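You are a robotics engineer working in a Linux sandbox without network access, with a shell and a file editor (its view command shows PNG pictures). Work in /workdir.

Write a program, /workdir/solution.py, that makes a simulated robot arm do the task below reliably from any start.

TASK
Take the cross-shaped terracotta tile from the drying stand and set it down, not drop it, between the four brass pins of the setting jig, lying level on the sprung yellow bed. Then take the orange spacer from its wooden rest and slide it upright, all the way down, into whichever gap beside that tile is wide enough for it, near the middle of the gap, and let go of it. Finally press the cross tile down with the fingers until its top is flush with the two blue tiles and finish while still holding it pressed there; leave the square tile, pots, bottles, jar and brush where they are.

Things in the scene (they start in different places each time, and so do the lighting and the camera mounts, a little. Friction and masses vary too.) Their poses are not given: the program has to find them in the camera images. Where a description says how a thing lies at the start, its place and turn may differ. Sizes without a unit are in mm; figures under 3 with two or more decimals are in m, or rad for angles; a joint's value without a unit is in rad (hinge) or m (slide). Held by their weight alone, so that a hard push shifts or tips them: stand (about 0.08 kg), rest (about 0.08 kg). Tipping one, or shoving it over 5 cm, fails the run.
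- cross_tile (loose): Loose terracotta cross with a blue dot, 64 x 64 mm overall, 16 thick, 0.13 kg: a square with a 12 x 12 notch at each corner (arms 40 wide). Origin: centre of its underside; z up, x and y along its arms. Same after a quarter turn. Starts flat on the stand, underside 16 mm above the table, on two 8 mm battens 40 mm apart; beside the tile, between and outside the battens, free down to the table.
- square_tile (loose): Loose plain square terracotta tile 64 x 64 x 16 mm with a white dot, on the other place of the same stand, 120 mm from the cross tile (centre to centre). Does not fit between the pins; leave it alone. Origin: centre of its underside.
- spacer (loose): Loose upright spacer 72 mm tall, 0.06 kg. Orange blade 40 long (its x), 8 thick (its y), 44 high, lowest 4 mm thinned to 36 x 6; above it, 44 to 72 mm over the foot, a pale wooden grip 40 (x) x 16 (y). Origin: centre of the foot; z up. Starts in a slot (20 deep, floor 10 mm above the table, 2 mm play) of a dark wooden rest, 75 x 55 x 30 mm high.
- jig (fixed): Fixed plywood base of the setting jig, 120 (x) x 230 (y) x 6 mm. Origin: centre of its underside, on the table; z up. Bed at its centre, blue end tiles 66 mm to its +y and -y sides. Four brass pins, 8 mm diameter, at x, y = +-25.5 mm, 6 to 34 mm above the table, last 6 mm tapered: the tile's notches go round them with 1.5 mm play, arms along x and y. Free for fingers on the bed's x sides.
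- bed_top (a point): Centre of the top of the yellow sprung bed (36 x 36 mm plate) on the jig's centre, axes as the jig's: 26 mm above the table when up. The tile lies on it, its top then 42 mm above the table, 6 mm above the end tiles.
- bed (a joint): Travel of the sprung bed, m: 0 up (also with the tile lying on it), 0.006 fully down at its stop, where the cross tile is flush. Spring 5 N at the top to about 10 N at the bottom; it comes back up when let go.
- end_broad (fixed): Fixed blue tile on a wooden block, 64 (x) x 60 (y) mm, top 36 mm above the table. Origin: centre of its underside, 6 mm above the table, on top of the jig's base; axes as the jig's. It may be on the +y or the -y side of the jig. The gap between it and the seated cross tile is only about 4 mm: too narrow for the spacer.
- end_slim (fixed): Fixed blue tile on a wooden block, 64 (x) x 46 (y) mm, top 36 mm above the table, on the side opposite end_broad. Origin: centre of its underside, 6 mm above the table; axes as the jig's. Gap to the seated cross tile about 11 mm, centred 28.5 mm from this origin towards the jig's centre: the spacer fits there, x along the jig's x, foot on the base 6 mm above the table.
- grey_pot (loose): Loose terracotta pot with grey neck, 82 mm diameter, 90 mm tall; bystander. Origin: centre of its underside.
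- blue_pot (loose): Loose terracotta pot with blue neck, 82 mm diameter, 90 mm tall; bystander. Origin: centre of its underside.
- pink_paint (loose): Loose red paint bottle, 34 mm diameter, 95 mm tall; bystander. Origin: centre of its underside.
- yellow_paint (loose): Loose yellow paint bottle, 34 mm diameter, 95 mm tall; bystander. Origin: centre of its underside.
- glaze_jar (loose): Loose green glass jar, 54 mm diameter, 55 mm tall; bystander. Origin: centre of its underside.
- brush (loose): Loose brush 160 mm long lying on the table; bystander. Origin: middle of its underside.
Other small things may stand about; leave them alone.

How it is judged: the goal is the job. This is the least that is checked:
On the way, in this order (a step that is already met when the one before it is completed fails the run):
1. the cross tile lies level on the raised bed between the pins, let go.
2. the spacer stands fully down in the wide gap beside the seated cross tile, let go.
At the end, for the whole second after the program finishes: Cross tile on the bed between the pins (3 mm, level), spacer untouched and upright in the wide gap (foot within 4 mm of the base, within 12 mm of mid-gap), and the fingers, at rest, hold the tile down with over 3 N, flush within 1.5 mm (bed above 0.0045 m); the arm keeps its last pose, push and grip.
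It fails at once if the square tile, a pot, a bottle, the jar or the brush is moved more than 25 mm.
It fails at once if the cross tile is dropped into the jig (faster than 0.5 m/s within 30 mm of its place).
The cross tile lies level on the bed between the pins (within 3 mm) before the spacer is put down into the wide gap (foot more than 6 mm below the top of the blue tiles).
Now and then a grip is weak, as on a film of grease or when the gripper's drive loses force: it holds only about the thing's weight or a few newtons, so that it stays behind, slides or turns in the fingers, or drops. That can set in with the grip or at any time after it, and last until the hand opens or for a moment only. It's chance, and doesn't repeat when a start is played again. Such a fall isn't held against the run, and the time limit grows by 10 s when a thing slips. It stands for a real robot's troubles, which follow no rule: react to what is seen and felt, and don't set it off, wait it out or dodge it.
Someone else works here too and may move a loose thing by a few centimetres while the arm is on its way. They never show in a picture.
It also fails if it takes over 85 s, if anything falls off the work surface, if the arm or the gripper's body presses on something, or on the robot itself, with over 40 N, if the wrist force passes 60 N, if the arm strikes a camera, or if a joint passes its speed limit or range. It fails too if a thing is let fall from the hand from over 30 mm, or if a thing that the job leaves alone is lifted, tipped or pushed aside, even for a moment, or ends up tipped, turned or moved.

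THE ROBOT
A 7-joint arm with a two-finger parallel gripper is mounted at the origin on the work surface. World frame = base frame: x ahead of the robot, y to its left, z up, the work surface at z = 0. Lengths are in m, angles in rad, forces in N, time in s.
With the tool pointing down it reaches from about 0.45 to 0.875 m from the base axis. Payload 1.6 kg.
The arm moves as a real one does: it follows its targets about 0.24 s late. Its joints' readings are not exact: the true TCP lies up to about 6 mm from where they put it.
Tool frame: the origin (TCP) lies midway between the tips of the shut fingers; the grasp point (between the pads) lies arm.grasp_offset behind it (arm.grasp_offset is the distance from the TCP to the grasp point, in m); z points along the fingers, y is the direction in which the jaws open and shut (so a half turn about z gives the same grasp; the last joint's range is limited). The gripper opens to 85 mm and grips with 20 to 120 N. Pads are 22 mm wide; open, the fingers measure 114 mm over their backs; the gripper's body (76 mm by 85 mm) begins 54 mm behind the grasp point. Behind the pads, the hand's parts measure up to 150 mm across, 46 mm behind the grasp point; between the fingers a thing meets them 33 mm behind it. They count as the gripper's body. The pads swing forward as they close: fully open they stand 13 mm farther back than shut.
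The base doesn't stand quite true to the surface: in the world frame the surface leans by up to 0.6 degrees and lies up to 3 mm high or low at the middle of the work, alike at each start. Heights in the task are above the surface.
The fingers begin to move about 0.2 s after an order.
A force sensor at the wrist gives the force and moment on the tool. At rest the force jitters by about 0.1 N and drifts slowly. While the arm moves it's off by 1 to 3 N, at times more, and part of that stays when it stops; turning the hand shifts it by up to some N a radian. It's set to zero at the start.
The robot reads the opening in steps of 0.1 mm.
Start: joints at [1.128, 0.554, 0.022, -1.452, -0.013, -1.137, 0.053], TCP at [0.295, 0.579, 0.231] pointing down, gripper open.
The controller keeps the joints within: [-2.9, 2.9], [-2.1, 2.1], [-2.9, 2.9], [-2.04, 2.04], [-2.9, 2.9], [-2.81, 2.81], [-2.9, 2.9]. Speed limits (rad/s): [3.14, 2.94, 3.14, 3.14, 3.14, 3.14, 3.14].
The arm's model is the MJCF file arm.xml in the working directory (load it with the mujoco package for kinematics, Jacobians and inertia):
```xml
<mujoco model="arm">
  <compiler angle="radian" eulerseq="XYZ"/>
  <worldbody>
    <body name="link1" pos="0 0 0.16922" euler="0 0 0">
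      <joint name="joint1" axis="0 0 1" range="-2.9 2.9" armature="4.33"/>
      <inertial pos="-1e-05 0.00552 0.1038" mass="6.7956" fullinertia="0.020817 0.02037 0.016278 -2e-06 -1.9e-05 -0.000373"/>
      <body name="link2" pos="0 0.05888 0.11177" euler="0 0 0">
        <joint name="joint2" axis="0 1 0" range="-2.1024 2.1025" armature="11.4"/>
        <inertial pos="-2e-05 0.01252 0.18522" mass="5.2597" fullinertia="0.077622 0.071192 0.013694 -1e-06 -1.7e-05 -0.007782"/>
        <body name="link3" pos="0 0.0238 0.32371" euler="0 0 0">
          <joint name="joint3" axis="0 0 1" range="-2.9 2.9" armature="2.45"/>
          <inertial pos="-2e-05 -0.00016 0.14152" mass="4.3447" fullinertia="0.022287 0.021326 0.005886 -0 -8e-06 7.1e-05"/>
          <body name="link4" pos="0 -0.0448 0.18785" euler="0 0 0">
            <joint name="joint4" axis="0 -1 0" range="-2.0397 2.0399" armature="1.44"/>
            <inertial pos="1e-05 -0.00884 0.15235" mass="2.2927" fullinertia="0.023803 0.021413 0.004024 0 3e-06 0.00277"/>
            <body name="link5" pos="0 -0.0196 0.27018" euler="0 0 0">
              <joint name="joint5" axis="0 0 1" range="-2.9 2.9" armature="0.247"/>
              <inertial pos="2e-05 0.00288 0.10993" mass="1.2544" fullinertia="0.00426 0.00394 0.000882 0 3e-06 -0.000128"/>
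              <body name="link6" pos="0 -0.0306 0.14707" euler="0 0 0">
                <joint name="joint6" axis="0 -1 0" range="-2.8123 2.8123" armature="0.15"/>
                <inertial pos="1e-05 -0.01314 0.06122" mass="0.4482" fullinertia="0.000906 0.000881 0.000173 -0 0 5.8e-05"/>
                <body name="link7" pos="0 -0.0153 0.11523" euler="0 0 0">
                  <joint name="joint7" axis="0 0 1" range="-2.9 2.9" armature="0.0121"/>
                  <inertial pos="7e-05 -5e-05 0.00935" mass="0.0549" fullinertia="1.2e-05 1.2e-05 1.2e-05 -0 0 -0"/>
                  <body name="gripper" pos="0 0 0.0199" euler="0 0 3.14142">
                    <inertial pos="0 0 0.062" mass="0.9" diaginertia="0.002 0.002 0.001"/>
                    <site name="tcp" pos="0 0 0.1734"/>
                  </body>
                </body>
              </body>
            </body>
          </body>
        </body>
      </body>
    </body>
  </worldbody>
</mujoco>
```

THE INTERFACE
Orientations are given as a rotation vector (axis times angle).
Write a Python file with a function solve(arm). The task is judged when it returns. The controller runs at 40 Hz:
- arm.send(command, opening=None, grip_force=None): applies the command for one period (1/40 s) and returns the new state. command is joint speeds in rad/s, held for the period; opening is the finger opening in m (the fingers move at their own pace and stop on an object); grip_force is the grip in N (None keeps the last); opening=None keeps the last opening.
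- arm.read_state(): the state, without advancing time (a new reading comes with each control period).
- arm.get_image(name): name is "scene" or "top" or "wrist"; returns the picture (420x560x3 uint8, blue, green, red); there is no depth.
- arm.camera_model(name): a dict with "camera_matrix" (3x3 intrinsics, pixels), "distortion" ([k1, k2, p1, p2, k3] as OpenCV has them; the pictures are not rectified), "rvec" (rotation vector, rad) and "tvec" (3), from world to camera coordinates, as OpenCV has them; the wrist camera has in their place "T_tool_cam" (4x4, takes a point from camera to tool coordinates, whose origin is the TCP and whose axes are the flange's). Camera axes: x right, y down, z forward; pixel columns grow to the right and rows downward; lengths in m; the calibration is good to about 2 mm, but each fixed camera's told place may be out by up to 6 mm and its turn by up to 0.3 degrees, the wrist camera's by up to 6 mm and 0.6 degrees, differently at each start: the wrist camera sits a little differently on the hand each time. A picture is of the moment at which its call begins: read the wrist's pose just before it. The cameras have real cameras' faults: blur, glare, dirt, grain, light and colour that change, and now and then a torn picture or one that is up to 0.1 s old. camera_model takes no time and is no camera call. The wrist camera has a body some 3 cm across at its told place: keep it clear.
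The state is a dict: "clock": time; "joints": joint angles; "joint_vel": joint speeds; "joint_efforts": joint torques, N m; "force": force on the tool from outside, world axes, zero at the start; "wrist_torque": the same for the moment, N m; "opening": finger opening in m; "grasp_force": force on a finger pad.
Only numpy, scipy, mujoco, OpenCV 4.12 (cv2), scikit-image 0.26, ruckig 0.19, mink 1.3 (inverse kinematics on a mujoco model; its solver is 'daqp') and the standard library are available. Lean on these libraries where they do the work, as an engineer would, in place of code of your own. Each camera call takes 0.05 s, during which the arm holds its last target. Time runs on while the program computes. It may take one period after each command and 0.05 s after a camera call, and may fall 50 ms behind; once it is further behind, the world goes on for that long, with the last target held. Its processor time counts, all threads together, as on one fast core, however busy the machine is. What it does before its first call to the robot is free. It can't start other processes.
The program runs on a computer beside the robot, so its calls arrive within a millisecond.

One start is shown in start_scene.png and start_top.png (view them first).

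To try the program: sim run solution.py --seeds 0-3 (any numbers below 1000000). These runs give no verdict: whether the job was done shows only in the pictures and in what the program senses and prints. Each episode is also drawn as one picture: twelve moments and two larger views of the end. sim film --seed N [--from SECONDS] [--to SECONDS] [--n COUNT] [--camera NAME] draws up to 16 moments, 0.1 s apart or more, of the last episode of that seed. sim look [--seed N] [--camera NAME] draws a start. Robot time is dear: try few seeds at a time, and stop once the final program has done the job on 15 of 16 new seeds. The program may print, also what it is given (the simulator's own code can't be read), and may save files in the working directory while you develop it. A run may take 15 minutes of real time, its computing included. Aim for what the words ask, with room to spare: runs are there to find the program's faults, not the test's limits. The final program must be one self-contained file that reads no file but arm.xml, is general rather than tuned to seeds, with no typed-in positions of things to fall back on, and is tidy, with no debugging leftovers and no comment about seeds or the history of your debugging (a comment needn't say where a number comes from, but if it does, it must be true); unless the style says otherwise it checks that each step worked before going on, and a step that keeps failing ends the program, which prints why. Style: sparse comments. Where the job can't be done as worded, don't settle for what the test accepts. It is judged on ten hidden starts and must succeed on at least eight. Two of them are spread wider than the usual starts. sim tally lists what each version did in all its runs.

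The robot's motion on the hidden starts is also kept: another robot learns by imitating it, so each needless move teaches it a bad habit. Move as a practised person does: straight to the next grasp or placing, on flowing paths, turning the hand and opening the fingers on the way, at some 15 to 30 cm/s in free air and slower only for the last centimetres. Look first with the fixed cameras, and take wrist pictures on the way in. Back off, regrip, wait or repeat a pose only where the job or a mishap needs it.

View /workdir/start_scene.png

View /workdir/start_top.png

```bash
cd /workdir; ls -la; sim --help; nproc; python -V
```

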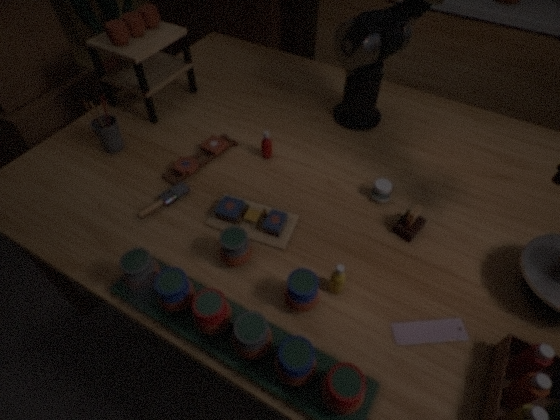

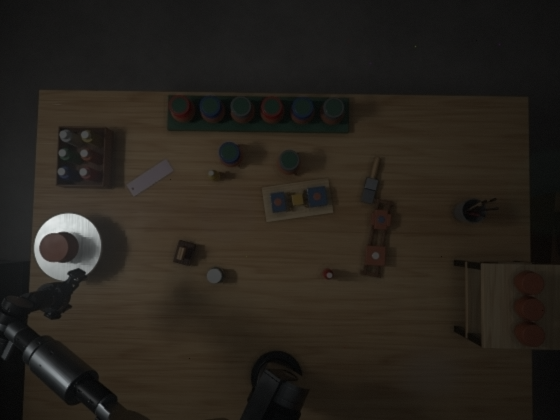

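```text
total 612
drwxr-xr-x  3 agent agent   4096 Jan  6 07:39 .
drwxr-xr-x 23 root  root    4096 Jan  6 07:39 ..
-rw-r--r--  1 agent agent   2410 Jan  1  1970 arm.xml
drwxr-xr-x  2 agent agent   4096 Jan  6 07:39 pics
-rw-r--r--  1 agent agent 388965 Jan  1  1970 start_scene.png
-rw-r--r--  1 agent agent 219489 Jan  1  1970 start_top.png
usage: sim [-h] {run,look,film,tally} ...

positional arguments:
  {run,look,film,tally}

options:
  -h, --help            show this help message and exit
4
Python 3.13.15
```

```bash
cd /workdir; for c in run look film tally; do sim $c --help; done; ls pics; sim tally; python -c "import matplotlib; print(matplotlib.__version__)"; pip list 2>/dev/null
```

```text
usage: sim run [-h] [--seeds SEEDS] [--film] program

positional arguments:
  program

options:
  -h, --help     show this help message and exit
  --seeds SEEDS
  --film
usage: sim look [-h] [--seed SEED] [--camera CAMERA]

options:
  -h, --help       show this help message and exit
  --seed SEED
  --camera CAMERA
usage: sim film [-h] [--seed SEED] [--from START] [--to STOP] [--n N]
                [--camera CAMERA]

options:
  -h, --help       show this help message and exit
  --seed SEED
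  --from START
  --to STOP
  --n N
  --camera CAMERA
usage: sim tally [-h] [program]

positional arguments:
  program

options:
  -h, --help  show this help message and exit
no runs yet
Traceback (most recent call last):
  File "<string>", line 1, in <module>
    import matplotlib; print(matplotlib.__version__)
    ^^^^^^^^^^^^^^^^^
ModuleNotFoundError: No module named 'matplotlib'
```

```bash
cd /workdir; mkdir -p dev data; cat > dev/cap.py <<'E'
import pickle, time, numpy as np, os
def solve(arm):
    d={'st':arm.read_state(),'go':arm.grasp_offset}
    for n in ('scene','top','wrist'):
        d[n+'_m']=arm.camera_model(n)
        d[n]=[arm.get_image(n) for _ in range(4)]
    k=len([f for f in os.listdir('/workdir/data') if f.startswith('cap')])
    pickle.dump(d,open('/workdir/data/cap_%d.pkl'%time.time_ns(),'wb'))
    np.set_printoptions(precision=4,suppress=True)
    print({k:v for k,v in d.items() if k.endswith('_m') or k in('st','go')}, [a for a in dir(arm) if a[0]!='_'])
E
time sim run dev/cap.py --seeds 0-1; ls data pics
```

```text
seed 0: ran (1.9 s)
  peaks (forces smoothed over 0.04 s; joint_speed as a share of its limit): {'wrist_N': 0.02, 'joint_speed': 0.0}
  printed:
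    {'st': {'clock': 0.0, 'joints': array([ 1.1282,  0.5537,  0.0225, -1.4525, -0.0129, -1.1366,  0.0528]), 'joint_vel': array([-0.0019, -0.0006, -0.0014, -0.0006,  0.0012,  0.0044,  0.    ]), 'joint_efforts': array([ -0.2473, -45.8504,  -1.7714,  12.5779,  -0.5442,  -0.0336,
             0.028 ]), 'force': array([0., 0., 0.]), 'wrist_torque': array([-0.0043, -0.0028, -0.0065]), 'grasp_force': 0.0, 'opening': 0.085432}, 'go': 0.0187, 'scene_m': {'camera_matrix': array([[376.075,   0.   , 280.375],
           [  0.   , 375.9  , 209.85 ],
           [  0.   ,   0.   ,   1.   ]]), 'distortion': array([-0.028 ,  0.0185,  0.    ,  0.    ,  0.    ]), 'rvec': array([ 1.3032,  2.3436, -0.8163]), 'tvec': array([ 0.289 , -0.3342,  1.3268])}, 'top_m': {'camera_matrix': array([[470.435,   0.   , 279.5  ],
           [  0.   , 470.435, 209.5  ],
           [  0.   ,   0.   ,   1.   ]]), 'distortion': array([0., 0., 0., 0., 0.]), 'rvec': array([ 2.1808, -2.1972,  0.0604]), 'tvec': array([-0.0143,  0.5642,  1.5503])}, 'wrist_m': {'camera_matrix': array([[378.7467,   0.    , 279.5   ],
           [  0.    , 379.75  , 209.5   ],
           [  0.    ,   0.    ,   1.    ]]), 'distortion': array([-0.0665,  0.06  ,  0.    ,  0.    ,  0.    ]), 'T_tool_cam': array([[ 0.0006, -0.9525, -0.3047,  0.0779],
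           [ 1.    ,  0.0007, -0.0002,  0.0008],
           [ 0.0004, -0.3047,  0.9525, -0.1417],
           [ 0.    ,  0.    ,  0.    ,  1.    ]])}} ['IKError', 'camera_model', 'get_image', 'grasp_offset', 'read_state', 'send']
seed 1: ran (1.9 s)
  peaks (forces smoothed over 0.04 s; joint_speed as a share of its limit): {'wrist_N': 0.02, 'joint_speed': 0.0}
  printed:
    {'st': {'clock': 0.0, 'joints': array([ 1.1282,  0.5537,  0.0225, -1.4525, -0.0129, -1.1366,  0.0528]), 'joint_vel': array([-0.0016,  0.    ,  0.0022,  0.001 ,  0.0014,  0.003 ,  0.0006]), 'joint_efforts': array([ -0.2432, -45.82  ,  -1.7568,  12.6141,  -0.5172,  -0.0219,
             0.0275]), 'force': array([0., 0., 0.]), 'wrist_torque': array([ 0.0064, -0.0147,  0.0043]), 'grasp_force': 0.0, 'opening': 0.085432}, 'go': 0.0187, 'scene_m': {'camera_matrix': array([[376.075,   0.   , 280.375],
           [  0.   , 375.9  , 209.85 ],
           [  0.   ,   0.   ,   1.   ]]), 'distortion': array([-0.028 ,  0.0185,  0.    ,  0.    ,  0.    ]), 'rvec': array([ 1.3481,  2.2995, -0.8131]), 'tvec': array([ 0.2609, -0.3506,  1.3023])}, 'top_m': {'camera_matrix': array([[470.435,   0.   , 279.5  ],
           [  0.   , 470.435, 209.5  ],
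           [  0.   ,   0.   ,   1.   ]]), 'distortion': array([0., 0., 0., 0., 0.]), 'rvec': array([ 2.1609, -2.2056,  0.0637]), 'tvec': array([0.009 , 0.5592, 1.5685])}, 'wrist_m': {'camera_matrix': array([[378.7467,   0.    , 279.5   ],
           [  0.    , 379.75  , 209.5   ],
           [  0.    ,   0.    ,   1.    ]]), 'distortion': array([-0.0665,  0.06  ,  0.    ,  0.    ,  0.    ]), 'T_tool_cam': array([[ 0.0006, -0.9525, -0.3047,  0.0779],
           [ 1.    ,  0.0007, -0.0002,  0.0008],
           [ 0.0004, -0.3047,  0.9525, -0.1418],
           [ 0.    ,  0.    ,  0.    ,  1.    ]])}} ['IKError', 'camera_model', 'get_image', 'grasp_offset', 'read_state', 'send']
2 run
data:
cap_1799221193726707364.pkl
cap_1799221194661874570.pkl

pics:

real	0m11.890s
user	0m0.053s
sys	0m0.001s
```

```bash
cd /workdir; sim look --seed 2; sim look --seed 2 --camera top; sim look --seed 2 --camera wrist; ls -la . pics; sim run dev/cap.py --seeds 2-13 | grep seed; ls data | wc -l
```

```text
picture: /workdir/pics/look_1.png
picture: /workdir/pics/look_2.png
picture: /workdir/pics/look_3.png
.:
total 620
drwxr-xr-x  5 agent agent   4096 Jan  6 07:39 .
drwxr-xr-x 23 root  root    4096 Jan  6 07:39 ..
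-rw-r--r--  1 agent agent   2410 Jan  1  1970 arm.xml
drwxr-xr-x  2 agent agent   4096 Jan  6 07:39 data
drwxr-xr-x  2 agent agent   4096 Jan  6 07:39 dev
drwxr-xr-x  2 agent agent   4096 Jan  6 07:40 pics
-rw-r--r--  1 agent agent 388965 Jan  1  1970 start_scene.png
-rw-r--r--  1 agent agent 219489 Jan  1  1970 start_top.png

pics:
total 1004
drwxr-xr-x 2 agent agent   4096 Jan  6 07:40 .
drwxr-xr-x 5 agent agent   4096 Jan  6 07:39 ..
-rw-r--r-- 1 agent agent 379234 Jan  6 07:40 look_1.png
-rw-r--r-- 1 agent agent 310824 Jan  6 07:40 look_2.png
-rw-r--r-- 1 agent agent 325260 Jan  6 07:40 look_3.png
seed 2: ran (1.9 s)
seed 3: ran (1.9 s)
seed 4: ran (1.9 s)
seed 5: ran (1.9 s)
seed 6: ran (1.9 s)
seed 7: ran (1.9 s)
seed 8: ran (1.9 s)
seed 9: ran (1.9 s)
seed 10: ran (1.9 s)
seed 11: ran (1.9 s)
seed 12: ran (1.9 s)
seed 13: ran (1.9 s)
14
```

```bash
cd /workdir; cat > dev/v1.py <<'E'
import pickle,glob,cv2,numpy as np
fs=sorted(glob.glob('data/cap_*.pkl'))
def norm(im):
    im=im.astype(np.float32); return np.clip(im*110/np.median(im.mean(2)),0,255).astype(np.uint8)
T=[];S=[]
for f in fs[:12]:
    d=pickle.load(open(f,'rb'))
    T.append(cv2.resize(norm(d['top'][0][110:330,130:450]),None,fx=2,fy=2,interpolation=cv2.INTER_CUBIC))
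    S.append(norm(d['scene'][0]))
    print([int(np.median(d[n][0])) for n in('top','scene','wrist')])
g=lambda L:np.vstack([np.hstack(L[i:i+3]) for i in range(0,12,3)])
cv2.imwrite('pics/tops.png',g(T));cv2.imwrite('pics/scenes.png',g(S))
E
python dev/v1.py
```

View /workdir/pics/tops.png

View /workdir/pics/scenes.png

View /workdir/pics/look_3.png

```text
[69, 33, 61]
[138, 48, 157]
[78, 38, 105]
[109, 29, 112]
[122, 33, 60]
[125, 44, 77]
[88, 48, 118]
[125, 17, 87]
[27, 58, 93]
[184, 48, 113]
[141, 33, 112]
[195, 25, 131]
```

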